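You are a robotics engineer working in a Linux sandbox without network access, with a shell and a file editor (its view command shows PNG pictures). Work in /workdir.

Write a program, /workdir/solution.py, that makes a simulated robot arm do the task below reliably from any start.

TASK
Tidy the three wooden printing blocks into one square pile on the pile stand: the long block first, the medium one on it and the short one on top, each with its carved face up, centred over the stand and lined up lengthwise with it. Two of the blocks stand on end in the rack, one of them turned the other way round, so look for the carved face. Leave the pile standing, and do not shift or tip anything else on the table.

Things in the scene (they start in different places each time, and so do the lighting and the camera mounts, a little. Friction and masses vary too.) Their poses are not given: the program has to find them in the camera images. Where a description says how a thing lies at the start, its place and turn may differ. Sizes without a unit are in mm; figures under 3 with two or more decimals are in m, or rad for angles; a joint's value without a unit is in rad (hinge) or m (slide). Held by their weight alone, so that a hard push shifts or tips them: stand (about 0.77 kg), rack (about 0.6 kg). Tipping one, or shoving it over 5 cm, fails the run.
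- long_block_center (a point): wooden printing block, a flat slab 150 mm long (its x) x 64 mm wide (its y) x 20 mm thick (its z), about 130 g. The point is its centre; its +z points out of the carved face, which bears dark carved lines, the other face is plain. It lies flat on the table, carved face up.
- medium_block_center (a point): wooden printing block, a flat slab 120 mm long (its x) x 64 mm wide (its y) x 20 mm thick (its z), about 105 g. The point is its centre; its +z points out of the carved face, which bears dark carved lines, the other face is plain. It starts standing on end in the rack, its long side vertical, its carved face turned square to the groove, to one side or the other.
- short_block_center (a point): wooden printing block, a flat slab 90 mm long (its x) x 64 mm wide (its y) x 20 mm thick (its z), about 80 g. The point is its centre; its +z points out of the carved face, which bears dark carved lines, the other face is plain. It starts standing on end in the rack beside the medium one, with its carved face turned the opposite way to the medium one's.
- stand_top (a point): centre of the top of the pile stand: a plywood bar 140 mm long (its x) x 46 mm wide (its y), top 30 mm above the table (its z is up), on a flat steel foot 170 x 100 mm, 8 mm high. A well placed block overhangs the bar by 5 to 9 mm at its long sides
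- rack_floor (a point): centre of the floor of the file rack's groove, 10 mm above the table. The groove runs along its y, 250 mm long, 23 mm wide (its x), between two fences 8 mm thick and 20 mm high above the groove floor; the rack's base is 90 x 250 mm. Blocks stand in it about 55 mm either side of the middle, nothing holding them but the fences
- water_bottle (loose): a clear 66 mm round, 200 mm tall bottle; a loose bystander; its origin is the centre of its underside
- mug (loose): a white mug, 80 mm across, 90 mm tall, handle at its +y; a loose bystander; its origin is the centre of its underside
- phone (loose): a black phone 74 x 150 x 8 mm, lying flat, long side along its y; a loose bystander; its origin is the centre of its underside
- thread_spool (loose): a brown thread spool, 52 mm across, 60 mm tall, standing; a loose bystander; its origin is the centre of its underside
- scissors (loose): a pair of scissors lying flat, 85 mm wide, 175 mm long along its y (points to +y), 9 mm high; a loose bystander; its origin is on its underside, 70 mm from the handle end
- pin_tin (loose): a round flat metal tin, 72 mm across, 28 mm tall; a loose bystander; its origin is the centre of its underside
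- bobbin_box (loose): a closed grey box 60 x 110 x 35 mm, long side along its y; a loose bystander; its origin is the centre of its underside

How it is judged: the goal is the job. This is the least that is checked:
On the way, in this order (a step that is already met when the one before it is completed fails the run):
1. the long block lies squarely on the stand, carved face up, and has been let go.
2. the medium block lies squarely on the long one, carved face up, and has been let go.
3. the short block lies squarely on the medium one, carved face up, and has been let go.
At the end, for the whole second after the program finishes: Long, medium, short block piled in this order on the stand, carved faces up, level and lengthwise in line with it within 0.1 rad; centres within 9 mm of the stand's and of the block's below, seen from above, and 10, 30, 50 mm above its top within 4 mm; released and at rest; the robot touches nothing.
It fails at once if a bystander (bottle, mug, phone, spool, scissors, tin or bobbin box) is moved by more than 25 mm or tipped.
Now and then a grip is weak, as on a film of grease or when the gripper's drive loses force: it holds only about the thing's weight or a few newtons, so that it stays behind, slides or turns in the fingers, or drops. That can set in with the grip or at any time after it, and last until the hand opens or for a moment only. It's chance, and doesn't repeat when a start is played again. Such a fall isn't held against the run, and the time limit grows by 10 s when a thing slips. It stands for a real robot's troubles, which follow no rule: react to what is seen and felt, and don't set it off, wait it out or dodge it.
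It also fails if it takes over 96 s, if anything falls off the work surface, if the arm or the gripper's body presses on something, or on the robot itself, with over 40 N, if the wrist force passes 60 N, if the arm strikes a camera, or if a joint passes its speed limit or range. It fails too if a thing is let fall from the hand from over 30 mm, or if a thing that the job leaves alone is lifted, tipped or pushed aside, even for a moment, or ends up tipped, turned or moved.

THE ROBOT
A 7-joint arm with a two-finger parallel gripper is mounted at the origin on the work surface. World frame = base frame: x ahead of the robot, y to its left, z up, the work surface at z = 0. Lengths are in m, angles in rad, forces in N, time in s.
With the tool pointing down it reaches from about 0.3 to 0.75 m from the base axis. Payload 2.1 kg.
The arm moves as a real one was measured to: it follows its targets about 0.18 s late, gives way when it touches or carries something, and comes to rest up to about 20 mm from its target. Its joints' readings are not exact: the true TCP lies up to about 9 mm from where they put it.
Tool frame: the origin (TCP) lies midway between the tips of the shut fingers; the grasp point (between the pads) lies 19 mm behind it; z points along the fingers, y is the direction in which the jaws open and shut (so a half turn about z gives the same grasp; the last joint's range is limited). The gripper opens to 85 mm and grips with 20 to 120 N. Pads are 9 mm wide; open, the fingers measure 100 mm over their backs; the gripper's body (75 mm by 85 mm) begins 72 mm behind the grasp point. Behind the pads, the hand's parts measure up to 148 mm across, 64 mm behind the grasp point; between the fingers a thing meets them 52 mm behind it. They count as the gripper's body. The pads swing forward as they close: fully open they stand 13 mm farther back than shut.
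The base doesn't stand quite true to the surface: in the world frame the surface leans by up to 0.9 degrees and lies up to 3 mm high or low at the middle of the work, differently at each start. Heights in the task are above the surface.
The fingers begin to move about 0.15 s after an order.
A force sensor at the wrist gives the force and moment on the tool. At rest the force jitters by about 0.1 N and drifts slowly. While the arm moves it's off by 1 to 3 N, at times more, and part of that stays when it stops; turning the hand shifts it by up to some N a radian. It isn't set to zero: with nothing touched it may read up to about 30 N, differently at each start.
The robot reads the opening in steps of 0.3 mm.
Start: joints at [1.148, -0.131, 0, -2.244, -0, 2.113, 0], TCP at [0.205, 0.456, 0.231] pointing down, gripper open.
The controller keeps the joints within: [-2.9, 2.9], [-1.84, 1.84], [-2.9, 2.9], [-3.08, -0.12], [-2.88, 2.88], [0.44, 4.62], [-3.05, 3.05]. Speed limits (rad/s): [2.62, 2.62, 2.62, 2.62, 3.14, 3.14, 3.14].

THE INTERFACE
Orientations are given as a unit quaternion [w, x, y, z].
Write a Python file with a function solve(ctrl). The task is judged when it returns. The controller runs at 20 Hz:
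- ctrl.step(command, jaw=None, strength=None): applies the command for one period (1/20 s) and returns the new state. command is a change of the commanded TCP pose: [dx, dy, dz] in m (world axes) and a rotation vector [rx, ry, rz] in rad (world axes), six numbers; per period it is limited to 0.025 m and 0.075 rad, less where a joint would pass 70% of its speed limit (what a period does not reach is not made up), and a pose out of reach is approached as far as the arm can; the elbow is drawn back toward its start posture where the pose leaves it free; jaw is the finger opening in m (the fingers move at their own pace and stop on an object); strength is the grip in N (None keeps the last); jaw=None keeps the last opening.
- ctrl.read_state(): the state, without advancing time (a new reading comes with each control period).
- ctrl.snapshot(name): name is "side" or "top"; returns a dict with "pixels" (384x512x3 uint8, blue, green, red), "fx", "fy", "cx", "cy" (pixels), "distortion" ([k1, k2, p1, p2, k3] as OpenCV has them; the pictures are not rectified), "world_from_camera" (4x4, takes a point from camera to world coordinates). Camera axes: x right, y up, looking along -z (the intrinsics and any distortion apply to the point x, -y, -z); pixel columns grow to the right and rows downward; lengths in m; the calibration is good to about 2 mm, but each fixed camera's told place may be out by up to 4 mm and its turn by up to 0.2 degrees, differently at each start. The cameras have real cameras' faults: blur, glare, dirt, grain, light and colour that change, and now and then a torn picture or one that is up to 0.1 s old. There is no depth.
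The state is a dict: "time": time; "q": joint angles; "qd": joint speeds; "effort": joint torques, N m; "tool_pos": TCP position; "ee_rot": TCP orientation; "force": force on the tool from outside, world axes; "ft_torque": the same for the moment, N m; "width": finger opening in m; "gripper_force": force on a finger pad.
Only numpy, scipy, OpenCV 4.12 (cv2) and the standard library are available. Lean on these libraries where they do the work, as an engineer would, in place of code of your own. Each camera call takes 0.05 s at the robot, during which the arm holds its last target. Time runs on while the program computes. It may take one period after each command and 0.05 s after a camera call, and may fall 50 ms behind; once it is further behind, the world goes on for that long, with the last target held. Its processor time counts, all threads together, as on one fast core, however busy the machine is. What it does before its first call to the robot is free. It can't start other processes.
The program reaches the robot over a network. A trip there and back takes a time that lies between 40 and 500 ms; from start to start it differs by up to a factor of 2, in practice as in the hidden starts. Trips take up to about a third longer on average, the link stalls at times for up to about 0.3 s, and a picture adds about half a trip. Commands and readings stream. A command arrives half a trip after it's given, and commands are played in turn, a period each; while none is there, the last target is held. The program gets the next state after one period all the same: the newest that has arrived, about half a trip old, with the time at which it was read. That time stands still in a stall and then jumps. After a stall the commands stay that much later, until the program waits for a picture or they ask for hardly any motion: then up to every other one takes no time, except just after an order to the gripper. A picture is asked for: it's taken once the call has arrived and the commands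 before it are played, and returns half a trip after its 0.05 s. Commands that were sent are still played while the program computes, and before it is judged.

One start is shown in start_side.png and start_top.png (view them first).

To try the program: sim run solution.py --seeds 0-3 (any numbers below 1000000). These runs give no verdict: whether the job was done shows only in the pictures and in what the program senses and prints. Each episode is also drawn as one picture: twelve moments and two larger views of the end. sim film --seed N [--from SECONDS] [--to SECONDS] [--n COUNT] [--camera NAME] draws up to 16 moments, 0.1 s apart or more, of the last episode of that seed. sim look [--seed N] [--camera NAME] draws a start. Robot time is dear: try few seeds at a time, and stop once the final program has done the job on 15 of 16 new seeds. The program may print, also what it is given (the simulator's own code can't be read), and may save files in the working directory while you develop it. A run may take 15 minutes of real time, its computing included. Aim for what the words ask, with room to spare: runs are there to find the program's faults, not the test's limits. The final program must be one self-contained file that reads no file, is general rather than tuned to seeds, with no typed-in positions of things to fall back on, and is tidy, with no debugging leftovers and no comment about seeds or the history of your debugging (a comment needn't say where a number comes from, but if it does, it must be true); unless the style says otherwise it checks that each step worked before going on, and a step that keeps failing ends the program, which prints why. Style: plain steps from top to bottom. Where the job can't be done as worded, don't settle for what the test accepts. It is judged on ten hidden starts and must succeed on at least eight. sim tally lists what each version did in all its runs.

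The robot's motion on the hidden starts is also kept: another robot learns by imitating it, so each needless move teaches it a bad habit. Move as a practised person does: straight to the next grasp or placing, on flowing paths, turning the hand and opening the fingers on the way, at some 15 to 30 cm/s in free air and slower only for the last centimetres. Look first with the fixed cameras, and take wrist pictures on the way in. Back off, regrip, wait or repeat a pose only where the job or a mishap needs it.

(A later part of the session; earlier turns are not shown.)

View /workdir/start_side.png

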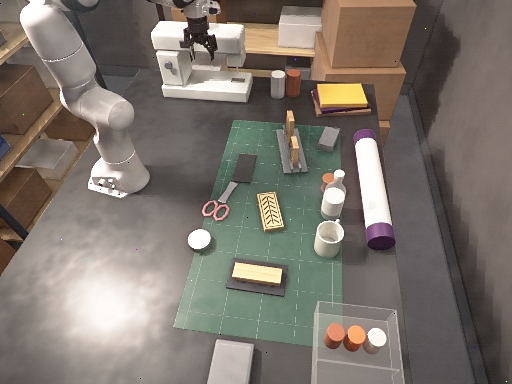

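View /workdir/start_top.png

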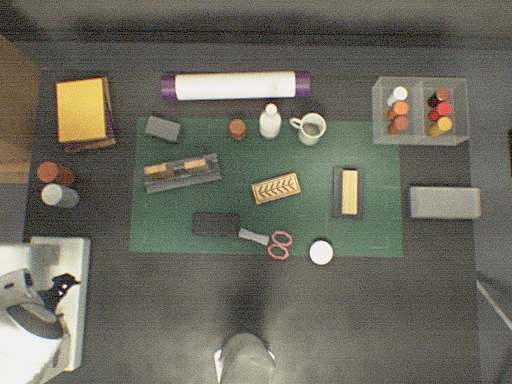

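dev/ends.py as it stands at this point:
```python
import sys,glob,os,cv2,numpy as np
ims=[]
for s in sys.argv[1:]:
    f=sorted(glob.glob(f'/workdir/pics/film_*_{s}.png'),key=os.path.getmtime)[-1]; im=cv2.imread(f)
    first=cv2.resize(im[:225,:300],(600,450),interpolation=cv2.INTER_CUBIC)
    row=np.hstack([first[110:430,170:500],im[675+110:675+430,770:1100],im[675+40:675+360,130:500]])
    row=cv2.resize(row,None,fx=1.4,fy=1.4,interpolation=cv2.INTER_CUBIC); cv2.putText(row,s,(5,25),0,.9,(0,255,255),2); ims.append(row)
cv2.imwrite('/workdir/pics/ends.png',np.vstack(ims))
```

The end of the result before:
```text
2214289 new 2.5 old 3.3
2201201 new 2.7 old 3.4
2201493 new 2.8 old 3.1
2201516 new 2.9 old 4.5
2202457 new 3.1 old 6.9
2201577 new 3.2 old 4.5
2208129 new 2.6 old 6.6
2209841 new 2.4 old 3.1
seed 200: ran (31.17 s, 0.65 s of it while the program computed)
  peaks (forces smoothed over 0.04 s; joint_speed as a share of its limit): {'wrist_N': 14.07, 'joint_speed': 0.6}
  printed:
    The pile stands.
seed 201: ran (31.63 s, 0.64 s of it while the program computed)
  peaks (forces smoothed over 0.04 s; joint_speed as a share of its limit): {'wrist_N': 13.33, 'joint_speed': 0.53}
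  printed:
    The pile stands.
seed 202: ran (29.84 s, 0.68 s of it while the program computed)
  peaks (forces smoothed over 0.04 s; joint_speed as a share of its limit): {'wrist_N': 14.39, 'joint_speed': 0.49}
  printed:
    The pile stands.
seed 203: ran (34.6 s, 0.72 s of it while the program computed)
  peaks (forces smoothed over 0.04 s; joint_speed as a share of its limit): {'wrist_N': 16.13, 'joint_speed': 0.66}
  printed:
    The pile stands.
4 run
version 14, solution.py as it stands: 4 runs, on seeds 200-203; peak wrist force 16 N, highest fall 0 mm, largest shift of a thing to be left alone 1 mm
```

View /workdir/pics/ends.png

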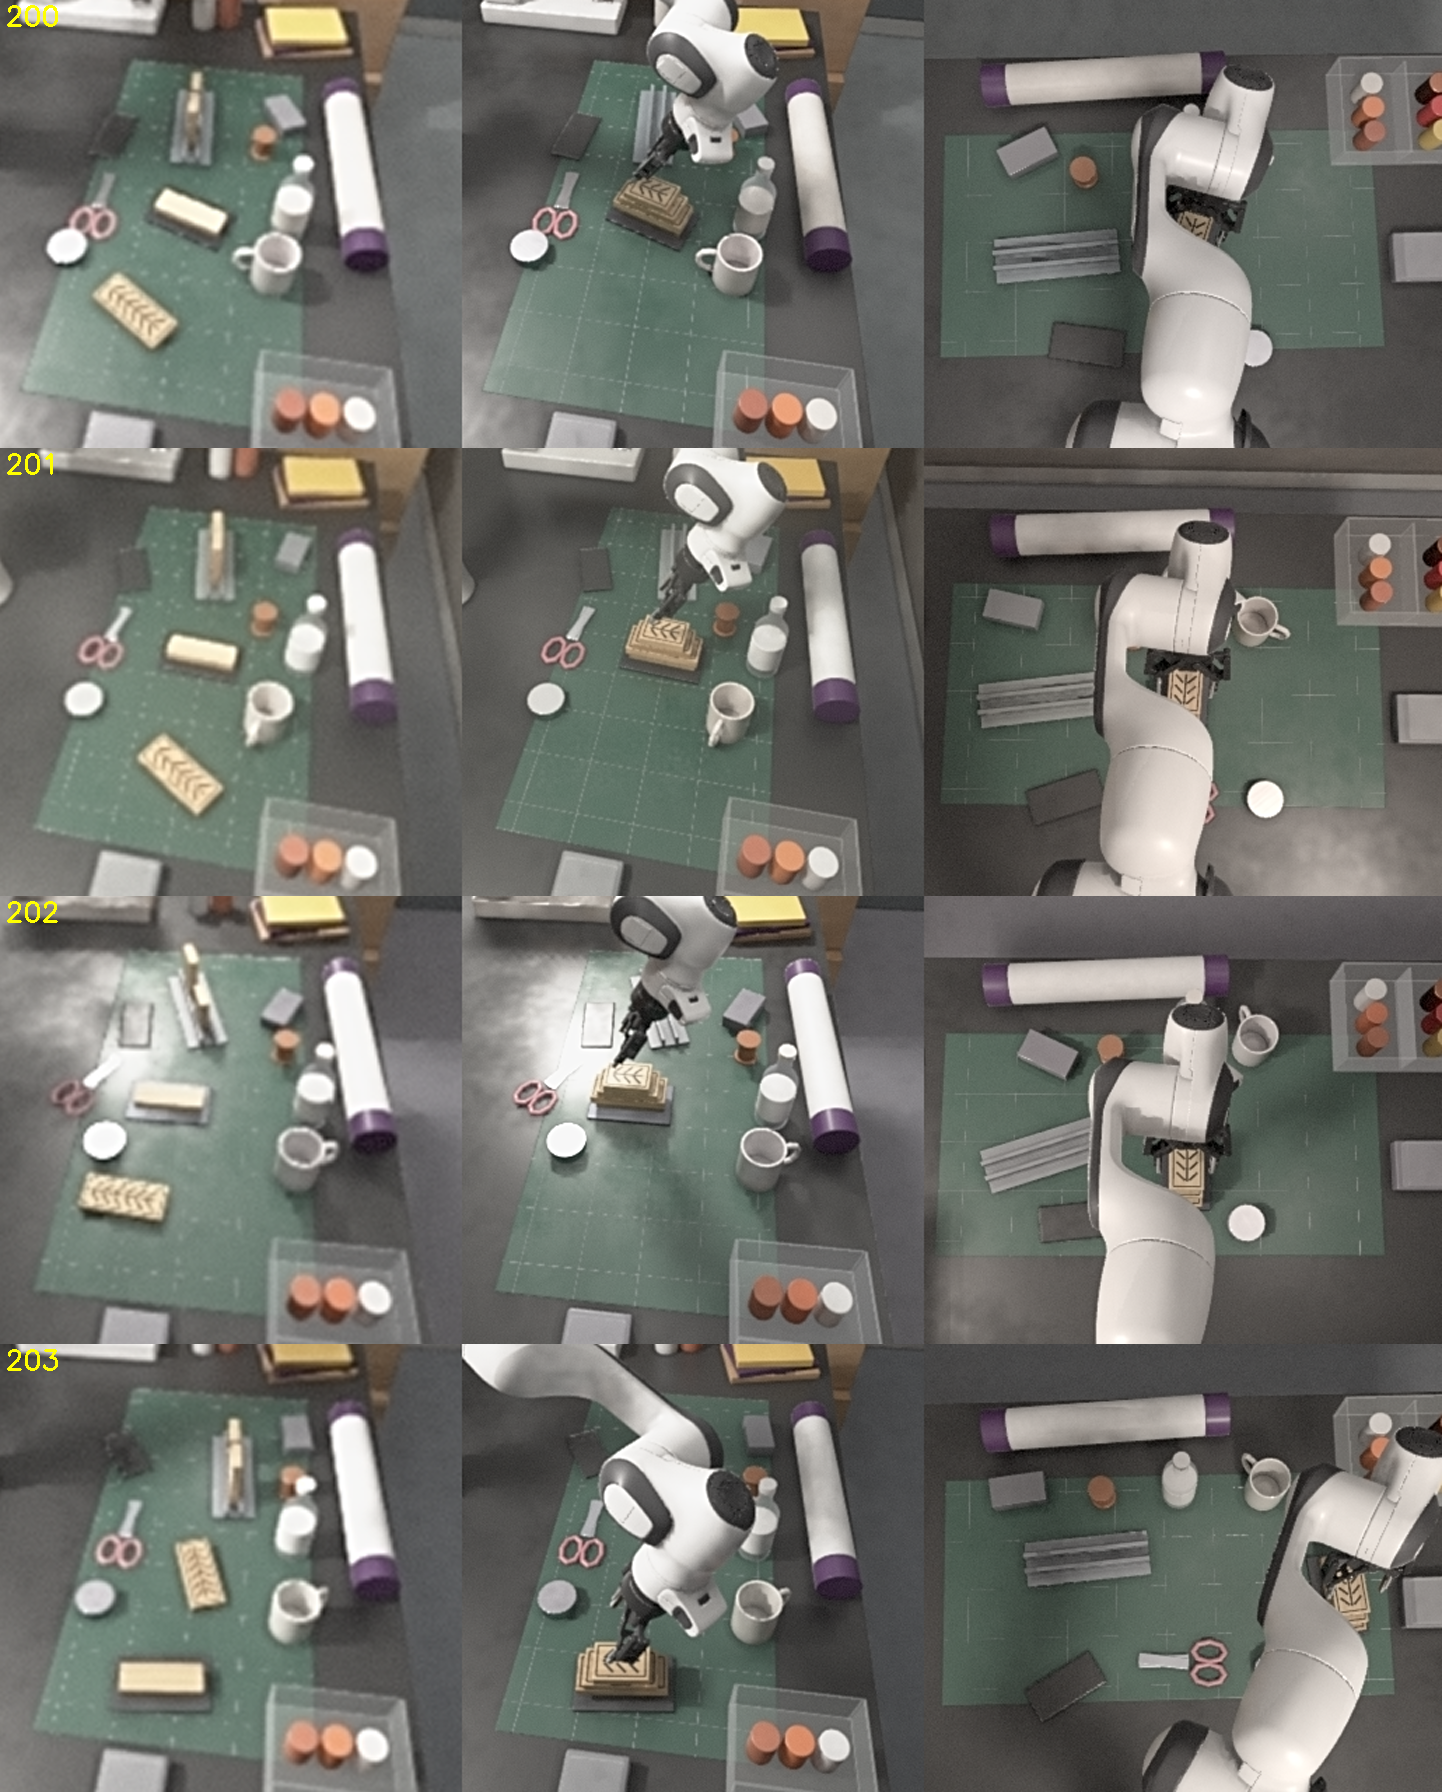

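```bash
cd /workdir && diff dev/solution_ctx2.py solution.py | grep '^>' | cut -c3-; grep -n -i "seed\|debug\|todo\|open(" solution.py; python3 -m py_compile solution.py && echo ok
```

```text
MM = 0.001
BLOCK_WEIGHT = 8.5  # N for each metre of length
TIP_BACK = 0.0066               # the fingertips stand this far behind the TCP when they hold a block
TIP_CLEAR = 0.0035              # they stop this far short of the block's underside
THROAT = 0.052                  # how far a block may reach in behind the fingertips
LEAN_IN = np.radians(27)        # the hand's usual lean when it points back toward the base
MOST_LEAN_IN = np.radians(31)   # more would bring it over the tall things behind the stand
class FingerLanded(Mishap):
    """A finger came down on something."""


    def warmth(self, points):
        """Red against blue at the points, as a share of their brightness."""
        colour = self.sample(self.colour, points)
        return colour[..., 1] / (colour[..., 0] + 10)

def fit_level(view, pose, boxes, reach):
    """Refine the place and yaw of boxes on the table, first trying places within reach along y.

    Bright tops bloom, so the last box may swell."""
    places = [moved(pose, (x, y, 0)) for x in (-0.003, 0, 0.003) for y in np.arange(-reach, reach + MM, 2 * MM)]
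    pose = max(places, key=lambda place: edge_score(view, place, pieces))
DISAGREE = 0.020                         # how far apart the two cameras may place a thing on the table
        stands = [fit_level(view, guess, STAND, DISAGREE) for view in views]
            fits.append([match_carving(view, "long", moved(guess, UP * THICK / 2), DISAGREE) for view in views])
        self.wood = np.median(views[0].warmth(grid(self.blocks["long"], (0.1, 0.04), 0.004)))
            racks = [fit_level(view, guess, RACK[:1], DISAGREE / 2) for view in views]
def find_in_place(views, name, last, balls, reach=0.025, most_turn=12, cameras_needed=1):
    """The block, if it lies face up near a pose and at its height, turned by up to some degrees."""
        angles = np.radians(np.arange(-most_turn, most_turn + 1, 6))
        sightings = sight_block(views, name, last, reach, balls, angles, 0.66)
        if len(sightings) >= cameras_needed:
            block = Pose(triangulate(sightings, last, (0.05, 0.05, 0.002)), sightings[0][1].R)
def plausible(top, scene, name, block, balls):
    """Whether the pose is above the table, clear of the other blocks, and shows the colour of wood."""
    points = grid(block, (LENGTH[name] - 0.008, WIDTH - 0.008), 0.008)
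    for other, pose in scene.blocks.items():
        inside = (np.abs((points - pose.p) @ pose.R) < np.array(slab(other)[0][0]) / 2).all(-1)
        if other != name and inside.mean() > 0.1:
            return False
    seen = top.clear(points, balls)
    wooden = seen & (top.warmth(points) > scene.wood / 2)
    return wooden.mean() > max(0.7 * seen.mean(), 0.2) and block.p[2] > half_height(name, block) - 0.01


    for _, guess in search_outlines([(new_edges(1, 0.03), length - 0.003, WIDTH)], 6):
    fits = [(outline_scorer(views, name, block, balls)(block), block) for block in found
            if plausible(views[0], scene, name, block, balls)]
        self.forces = deque([self.state["force"]] * 12, 12)  # the latest readings within this move
        self.felt = deque([self.state["force"]] * 30, 30)    # a longer record, kept across moves
        self.felt.append(self.state["force"])
    def bumped(self):
        """Whether a hard push has set in and lasts; the jolt of the closing fingers is brief."""
        felt = np.array(self.felt)
        lasting = np.linalg.norm(felt[-2:] - np.median(felt[:-6], axis=0), axis=1).min()
        return min(lasting, np.linalg.norm(self.push())) > 12

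    def await_grip(self):
        """Wait until the closing fingers press firmly or have come to a stop."""
        widths = deque([OPEN], 4)
        for _ in range(24):
            if not self.stalled:
                widths.append(self.state["width"])
            stopped = max(widths) < OPEN - 0.005 and np.ptp(widths) < 0.0005
            if stopped or self.state["gripper_force"] > 0.7 * GRIP_FORCE:
                return
            self.wait(1, steer=False)

            if self.bumped():
    sloped = Pose(target.p, turn(tool.R[:, 1] * slope) @ tool.R @ held.R)
    return compose(sloped, inverse(held)), abs(slope)
TRIES = 6
    arm.await_grip()
        square = [view for view, pose in sightings if abs(turn_vector(block.R.T @ pose.R)[2]) < 0.07]
        agreed = all(view in square for view in views if readable(view, name, block, balls))
        if square and len(square) == len(sightings) and agreed:
def stand_back(arm, bearing):
    """Bring the hand up and close to the base, where the arm hides little from the top camera."""
    here, aside = arm.aim(), from_polar([bearing, 0.33, 0.2, 0, 0, 0])
    if np.linalg.norm(aside.p - here.p) > 0.02:
        rises = (0.04, max(0.06, 0.17 - here.p[2])) if here.p[2] < 0.18 else ()
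        arm.move([moved(here, UP * rise) for rise in rises] + [aside], (0.02, 0.1))
        arm.settle(0.015)


    bearing, block = heading(arm.aim().p), scene.blocks[name]
    for swing in (0.0, np.copysign(0.7, -bearing)):
        if found:
            break
        stand_back(arm, bearing + swing)
        found = (find_in_place(views, name, block, balls)
                 or find_in_place(views, name, scene.target(name), balls, 0.06, 36, 2)
                 or find_anywhere(views, scene, name, balls))
    if not found:
        raise Mishap("it is nowhere to be seen in a pose that it can be gripped in")
            print(f"{name} block: {mishap}.")
813:    def open(self):
1176:    arm.open()
1216:    arm.open()
ok
```

```bash
cd /workdir && sim run solution.py --seeds 204-207 | grep -v drawn; python3 dev/ends.py 204 205 206 207; sim tally | tail -1
```

View /workdir/pics/ends.png

```text
seed 204: ran (31.94 s, 0.6 s of it while the program computed)
  peaks (forces smoothed over 0.04 s; joint_speed as a share of its limit): {'wrist_N': 11.57, 'joint_speed': 0.49}
  printed:
    The pile stands.
seed 205: ran (32.39 s, 0.69 s of it while the program computed)
  peaks (forces smoothed over 0.04 s; joint_speed as a share of its limit): {'wrist_N': 18.31, 'joint_speed': 0.56}
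  printed:
    The pile stands.
seed 206: ran (31.74 s, 0.7 s of it while the program computed)
  peaks (forces smoothed over 0.04 s; joint_speed as a share of its limit): {'wrist_N': 14.85, 'joint_speed': 0.47}
  printed:
    The pile stands.
seed 207: ran (30.45 s, 0.6 s of it while the program computed)
  peaks (forces smoothed over 0.04 s; joint_speed as a share of its limit): {'wrist_N': 14.14, 'joint_speed': 0.49}
  printed:
    The pile stands.
4 run
version 14, solution.py as it stands: 8 runs, on seeds 200-207; peak wrist force 18 N, highest fall 1 mm, largest shift of a thing to be left alone 1 mm
```

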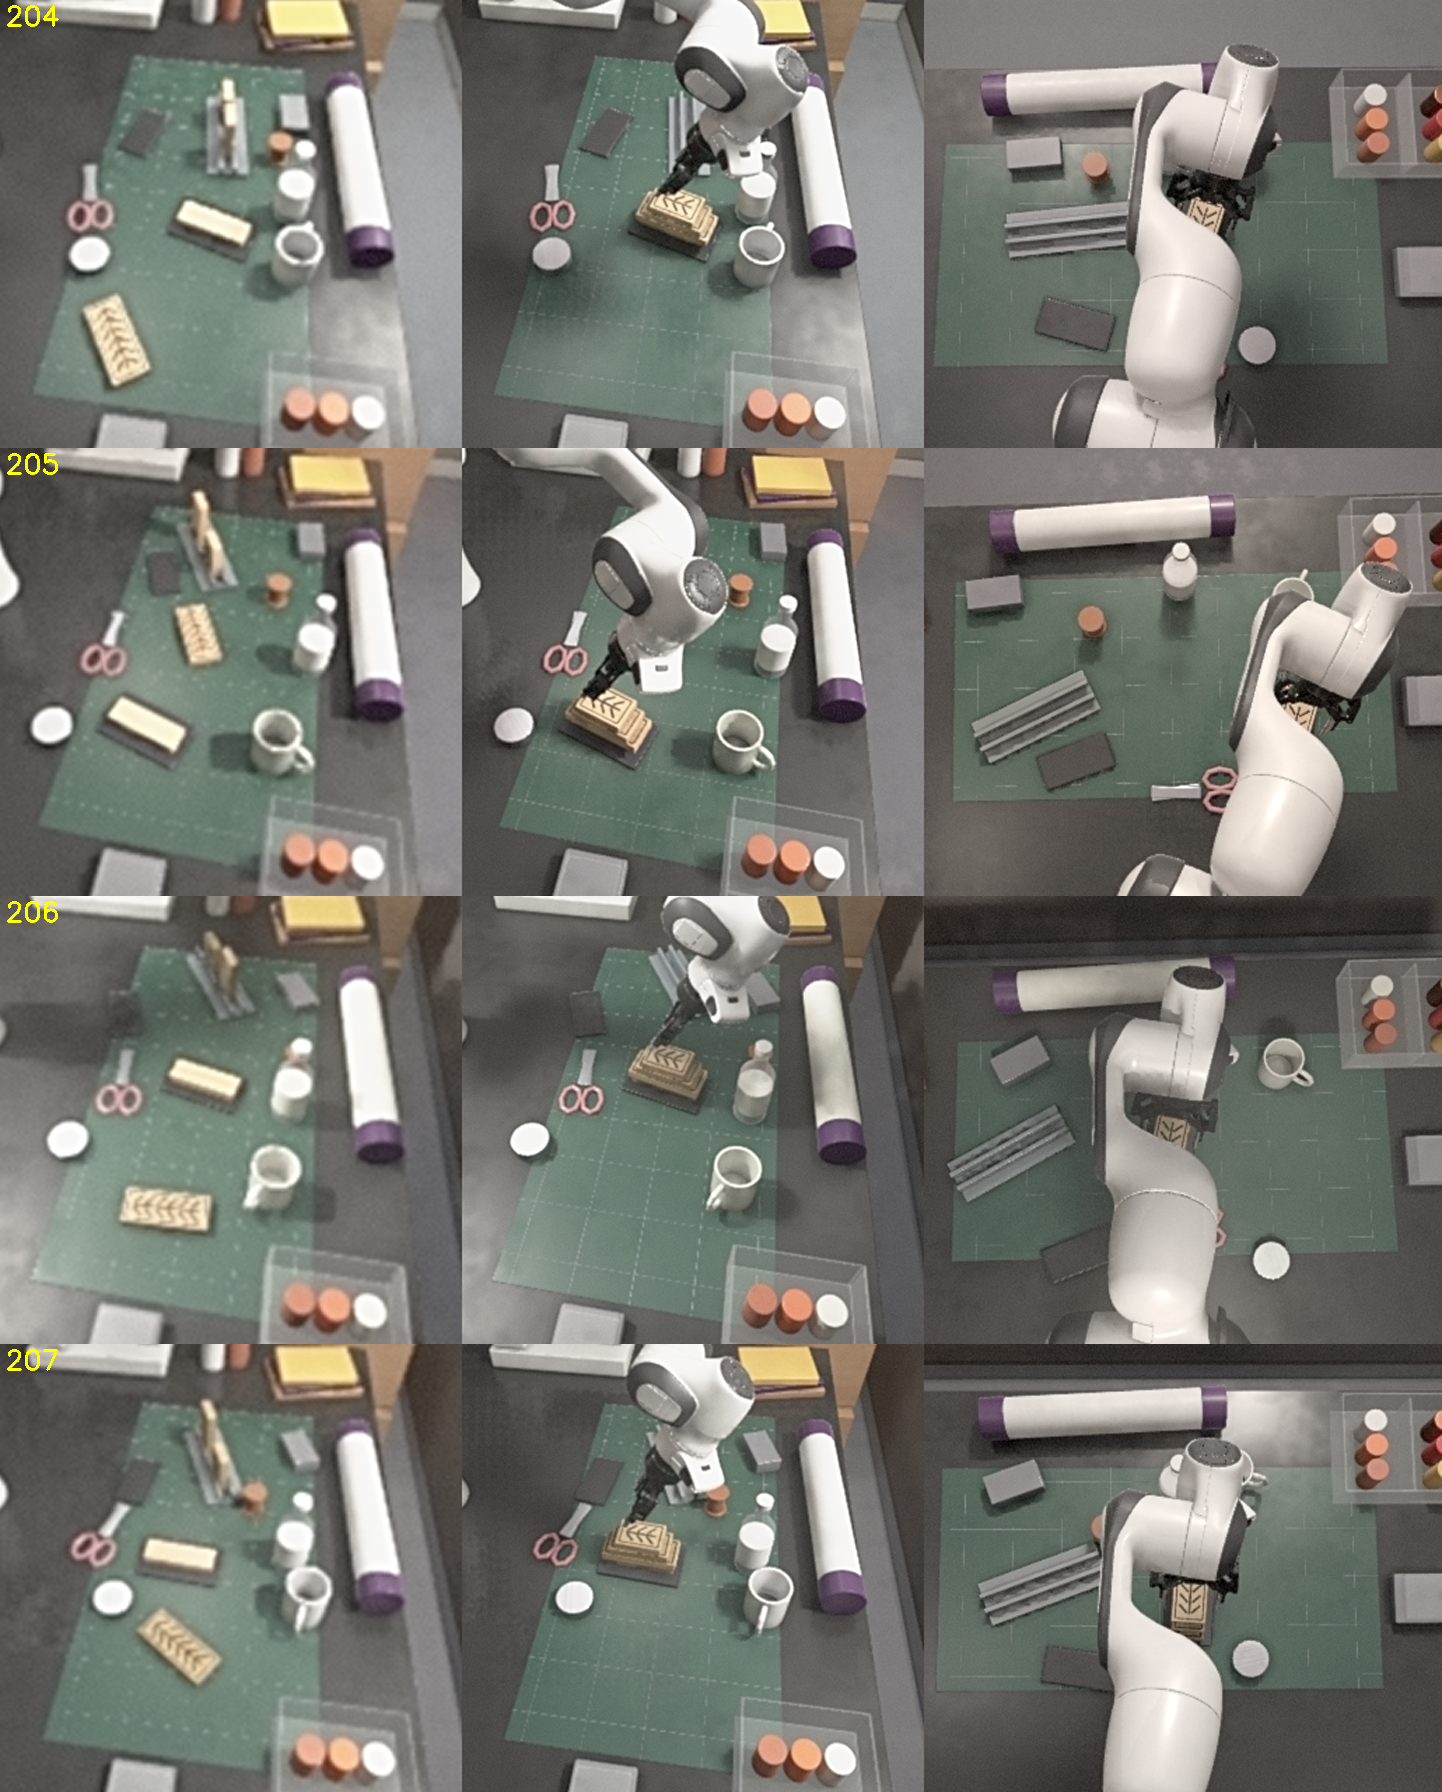

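```bash
cd /workdir && sim run solution.py --seeds 208-211 | grep -v drawn; python3 dev/ends.py 208 209 210 211; sim tally | tail -1
```

View /workdir/pics/ends.png

```text
seed 208: ran (32.5 s, 0.69 s of it while the program computed)
  peaks (forces smoothed over 0.04 s; joint_speed as a share of its limit): {'wrist_N': 11.67, 'joint_speed': 0.48}
  printed:
    The pile stands.
seed 209: ran (32.83 s, 0.68 s of it while the program computed)
  peaks (forces smoothed over 0.04 s; joint_speed as a share of its limit): {'wrist_N': 14.32, 'joint_speed': 0.46}
  printed:
    The pile stands.
seed 210: ran (34.13 s, 0.68 s of it while the program computed)
  peaks (forces smoothed over 0.04 s; joint_speed as a share of its limit): {'wrist_N': 13.42, 'joint_speed': 0.6}
  printed:
    The pile stands.
seed 211: ran (30.61 s, 0.6 s of it while the program computed)
  peaks (forces smoothed over 0.04 s; joint_speed as a share of its limit): {'wrist_N': 16.02, 'joint_speed': 0.46}
  printed:
    The pile stands.
4 run
version 14, solution.py as it stands: 12 runs, on seeds 200-211; peak wrist force 18 N, highest fall 2 mm, largest shift of a thing to be left alone 1 mm
```

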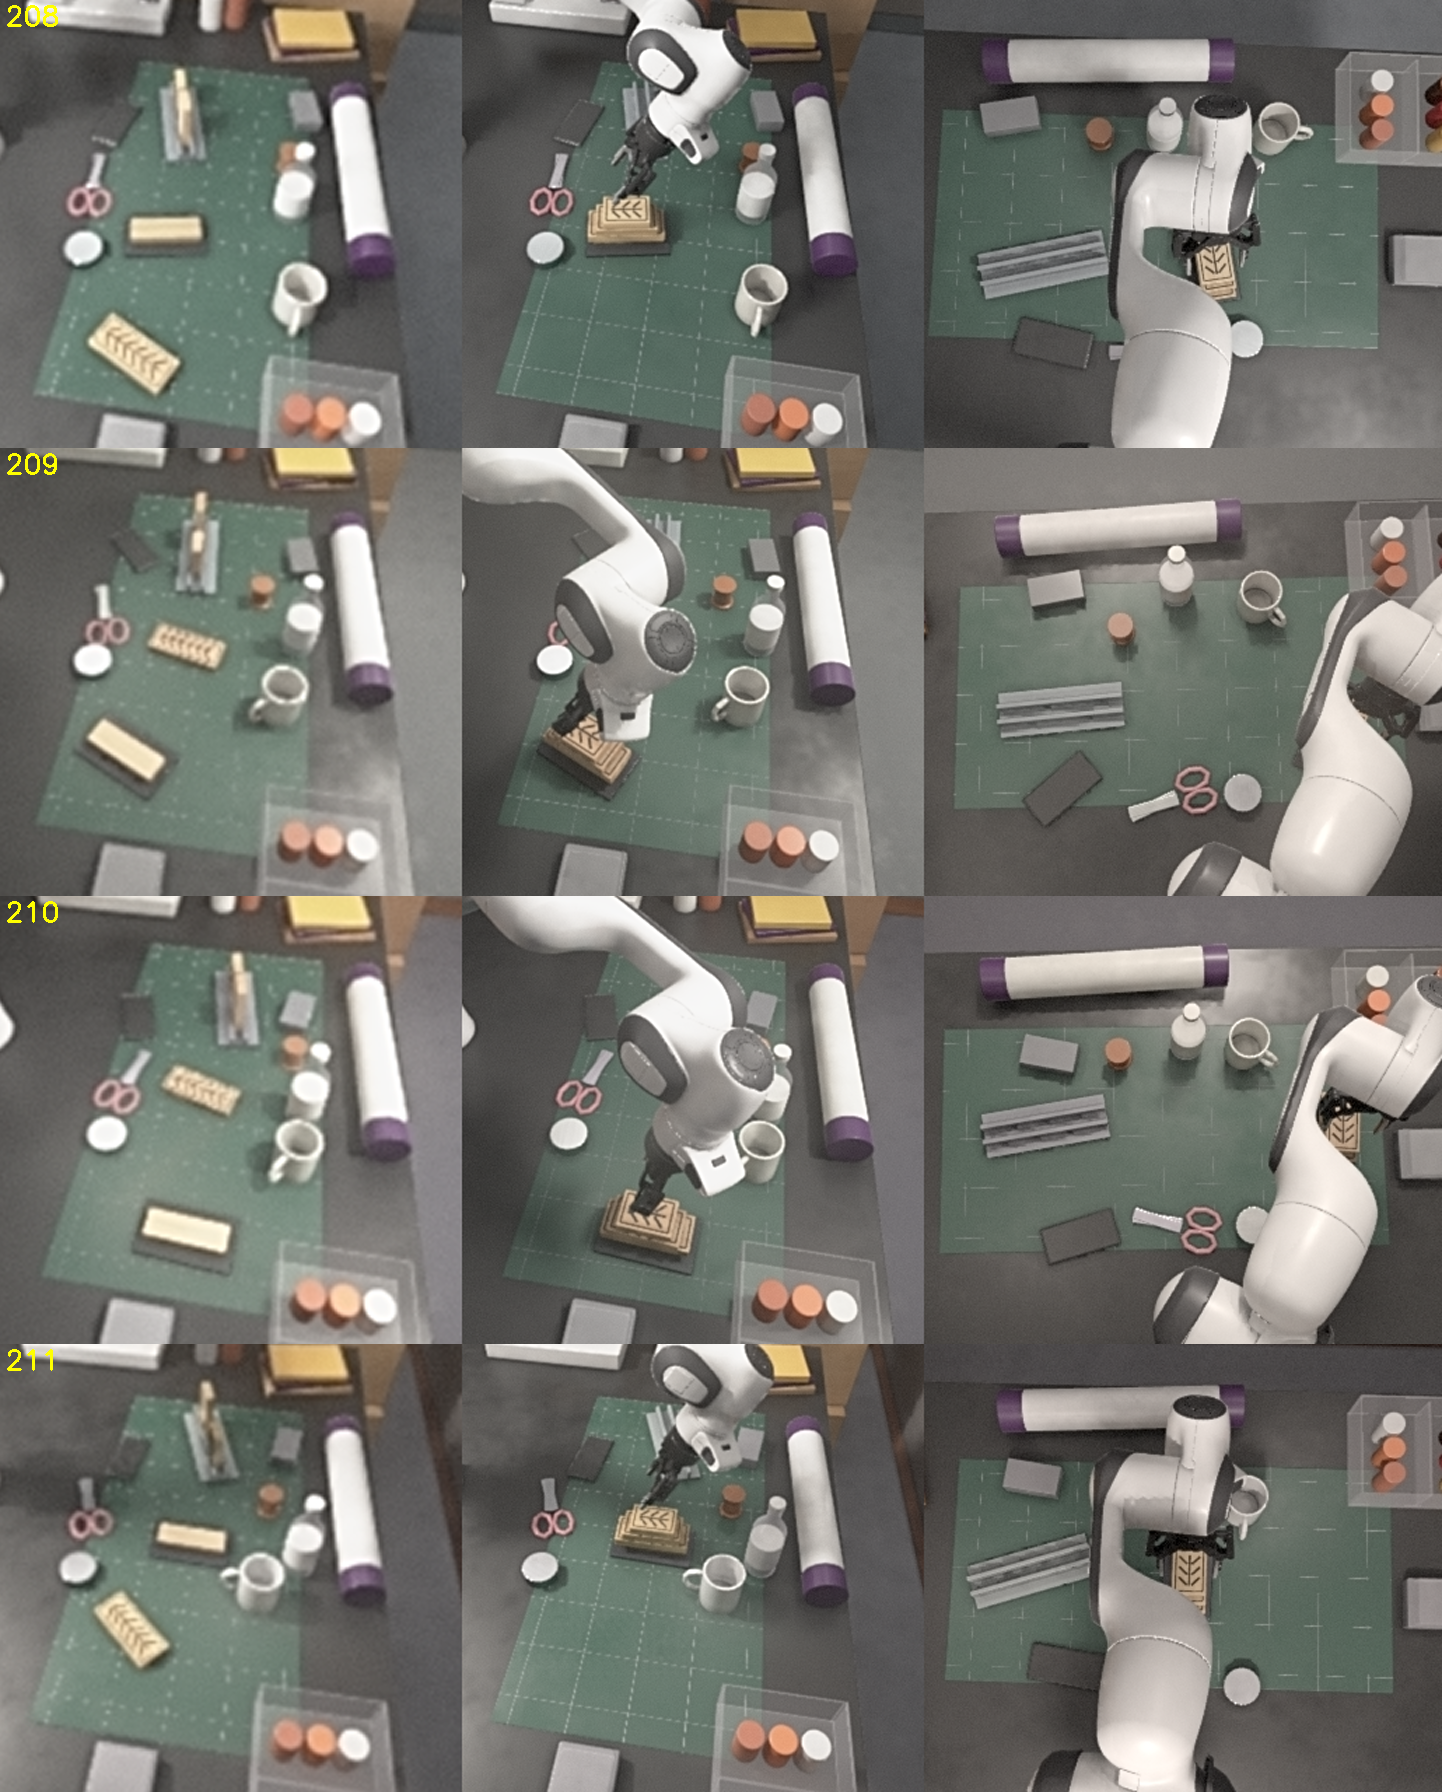

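```bash
cd /workdir && sim run solution.py --seeds 212-215 | grep -v drawn; python3 dev/ends.py 212 213 214 215; sim tally
```

View /workdir/pics/ends.png

```text
seed 212: ran (33.39 s, 0.7 s of it while the program computed)
  peaks (forces smoothed over 0.04 s; joint_speed as a share of its limit): {'wrist_N': 13.36, 'joint_speed': 0.65}
  printed:
    The pile stands.
seed 213: ran (40.88 s, 0.78 s of it while the program computed)
  peaks (forces smoothed over 0.04 s; joint_speed as a share of its limit): {'wrist_N': 14.77, 'joint_speed': 0.57}
  printed:
    short block: the block does not lie squarely on the pile.
    The pile stands.
seed 214: ran (30.0 s, 0.66 s of it while the program computed)
  peaks (forces smoothed over 0.04 s; joint_speed as a share of its limit): {'wrist_N': 11.88, 'joint_speed': 0.53}
  printed:
    The pile stands.
seed 215: ran (30.33 s, 0.68 s of it while the program computed)
  peaks (forces smoothed over 0.04 s; joint_speed as a share of its limit): {'wrist_N': 11.7, 'joint_speed': 0.52}
  printed:
    The pile stands.
4 run
versions 1-2: 16 runs
version 3, dev/exp1.py: 1 runs, on seeds 3; peak wrist force 14 N, highest fall 0 mm, largest shift of a thing to be left alone 0 mm
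version 4, dev/run.py: 1 runs, on seeds 3; peak wrist force 13 N, highest fall 0 mm, largest shift of a thing to be left alone 4 mm
version 5, dev/run.py: 12 runs, on seeds 3,7-8,16-21; peak wrist force 19 N, highest fall 11 mm, largest shift of a thing to be left alone 4 mm
version 6, dev/f_flip.py: 1 runs, on seeds 22; peak wrist force 17 N, highest fall 2 mm, largest shift of a thing to be left alone 1 mm
version 7, dev/f_rack.py: 1 runs, on seeds 23; peak wrist force 13 N, highest fall 0 mm, largest shift of a thing to be left alone 0 mm
version 8, dev/f_rack.py: 1 runs, on seeds 23; peak wrist force 13 N, highest fall 0 mm, largest shift of a thing to be left alone 0 mm
version 9, dev/f_drop.py: 1 runs, on seeds 24; peak wrist force 14 N, highest fall 4 mm, largest shift of a thing to be left alone 3 mm
version 10, dev/f_drop.py: 1 runs, on seeds 25; peak wrist force 15 N, highest fall 64 mm, largest shift of a thing to be left alone 2 mm
version 11, dev/f_pivot.py: 1 runs, on seeds 26; peak wrist force 13 N, highest fall 114 mm, largest shift of a thing to be left alone 1 mm
version 12, solution.py: 12 runs, on seeds 100-111; peak wrist force 20 N, highest fall 2 mm, largest shift of a thing to be left alone 2 mm
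version 13, dev/logged.py: 1 runs, on seeds 108; peak wrist force 12 N, highest fall 0 mm, largest shift of a thing to be left alone 0 mm
version 14, solution.py as it stands: 16 runs, on seeds 200-215; peak wrist force 18 N, highest fall 2 mm, largest shift of a thing to be left alone 1 mm
```

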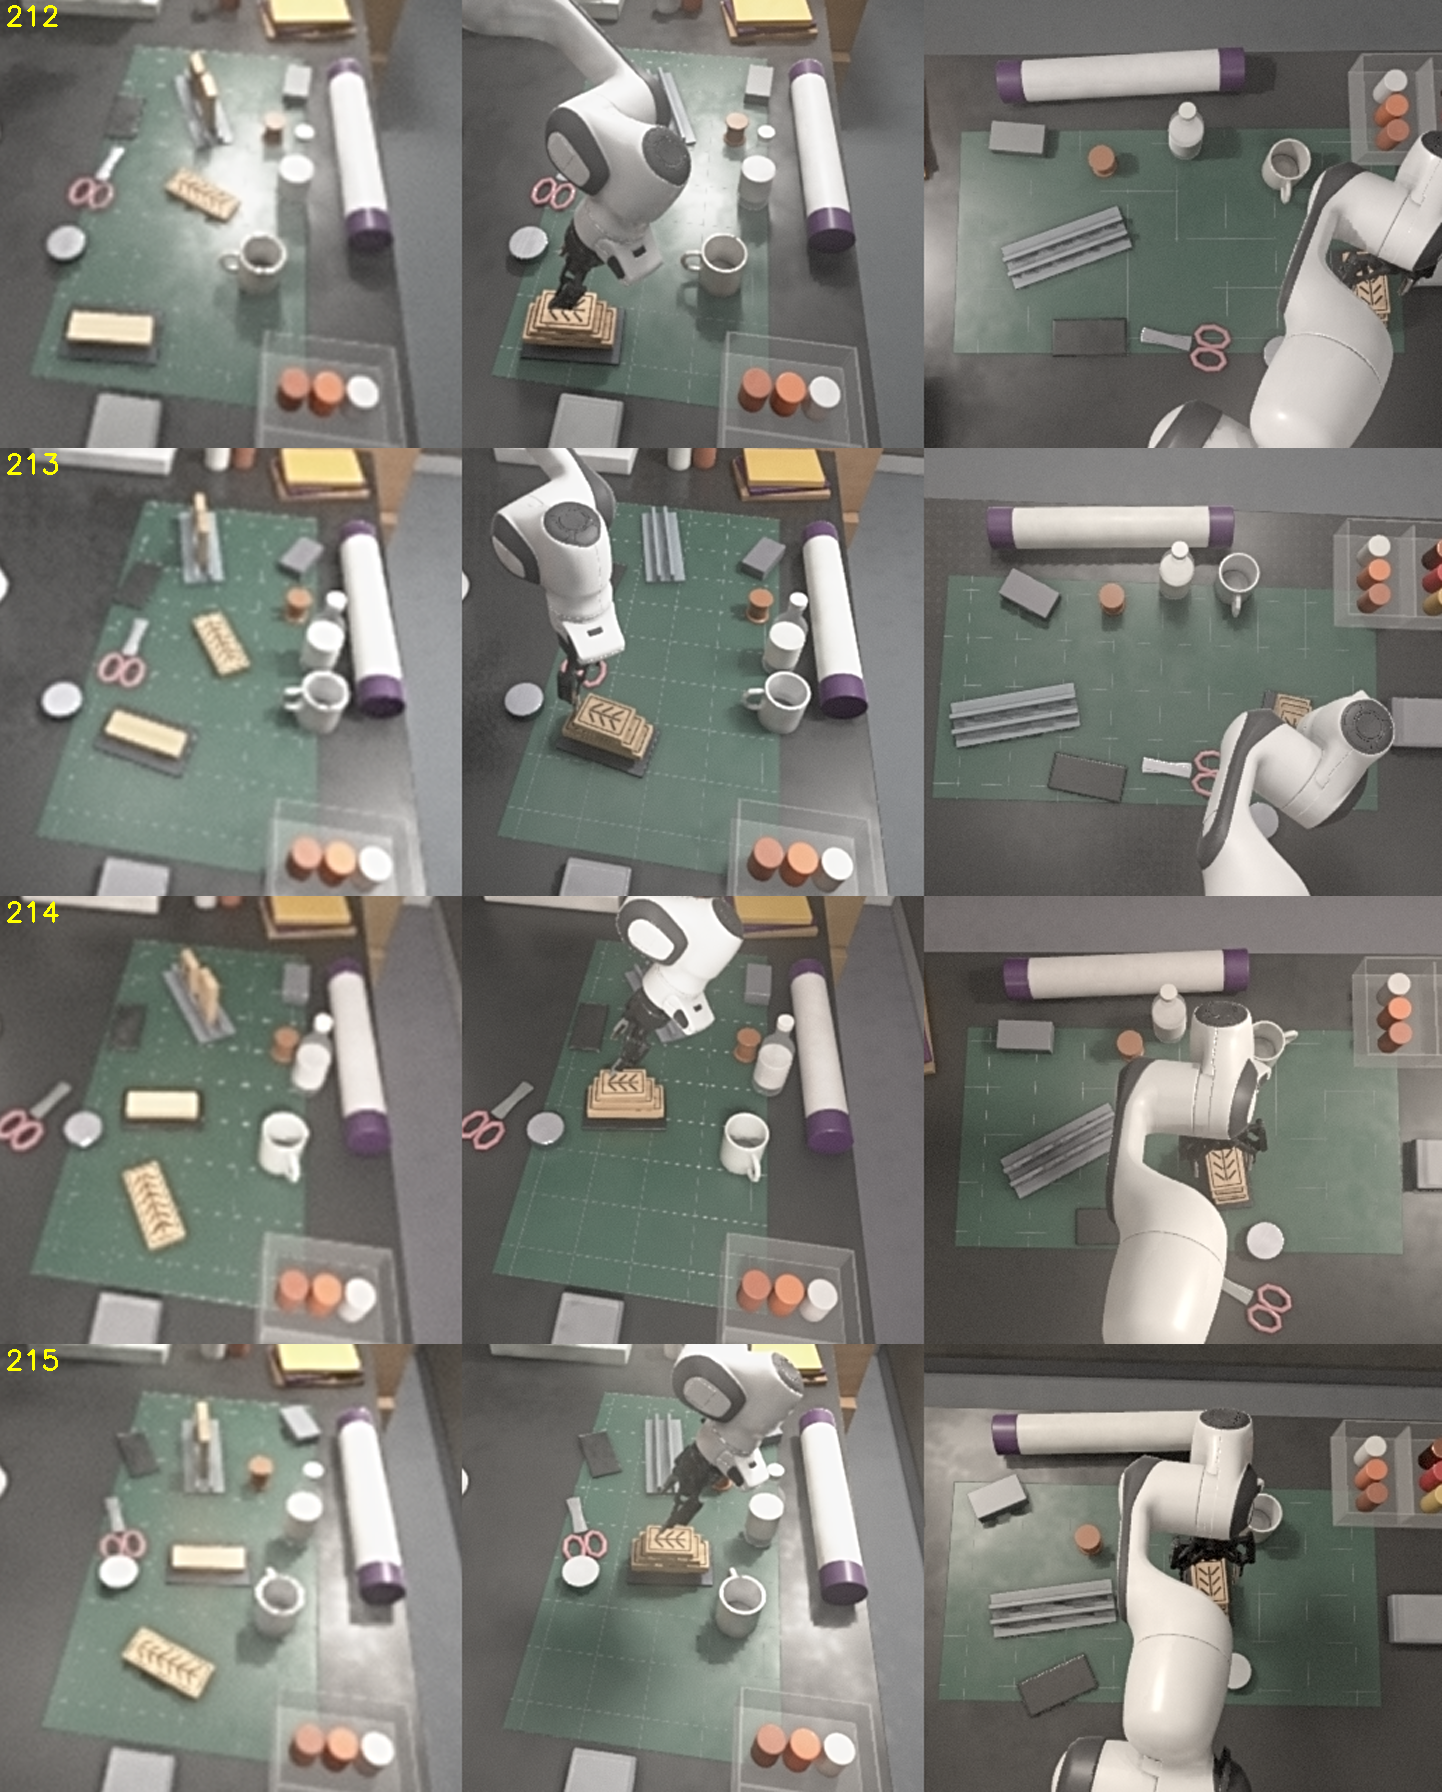

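```bash
cd /workdir && f=$(sim film --seed 213 --from 28 --to 40.8 --n 16 | awk '{print $2}'); python3 -c "
import cv2,numpy as np
im=cv2.imread('$f'); t=[cv2.resize(np.vstack([im[y:y+14,x:x+100],im[y+100:y+190,x+90:x+190]]),None,fx=4,fy=4,interpolation=cv2.INTER_CUBIC) for y in range(0,900,225) for x in range(0,1200,300)]
cv2.imwrite('pics/z.png',np.vstack([np.hstack(t[i:i+4]) for i in range(0,16,4)]))"
```

View /workdir/pics/z.png

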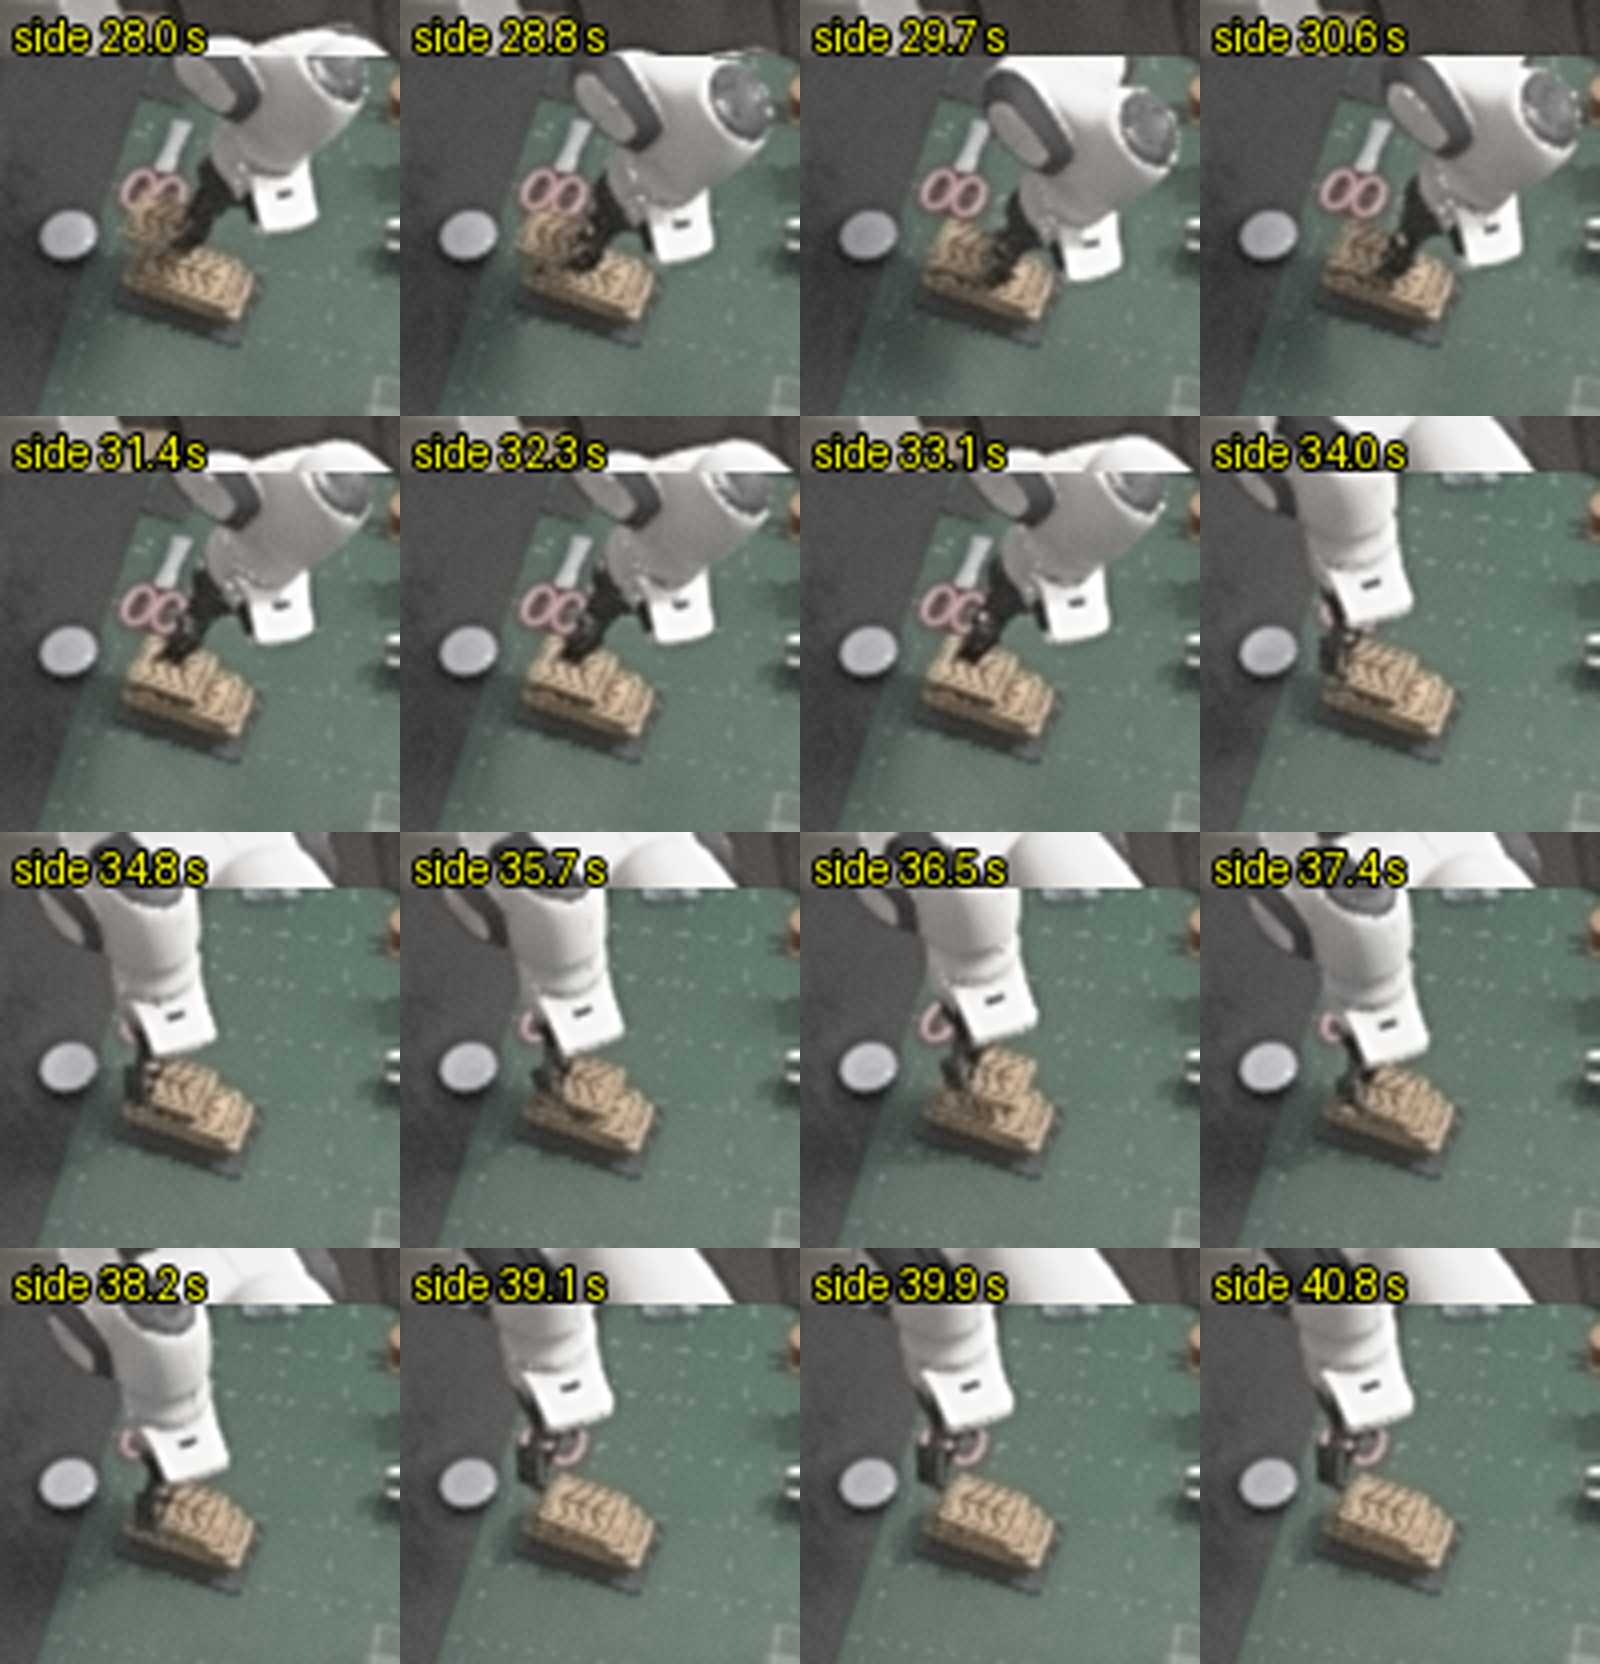

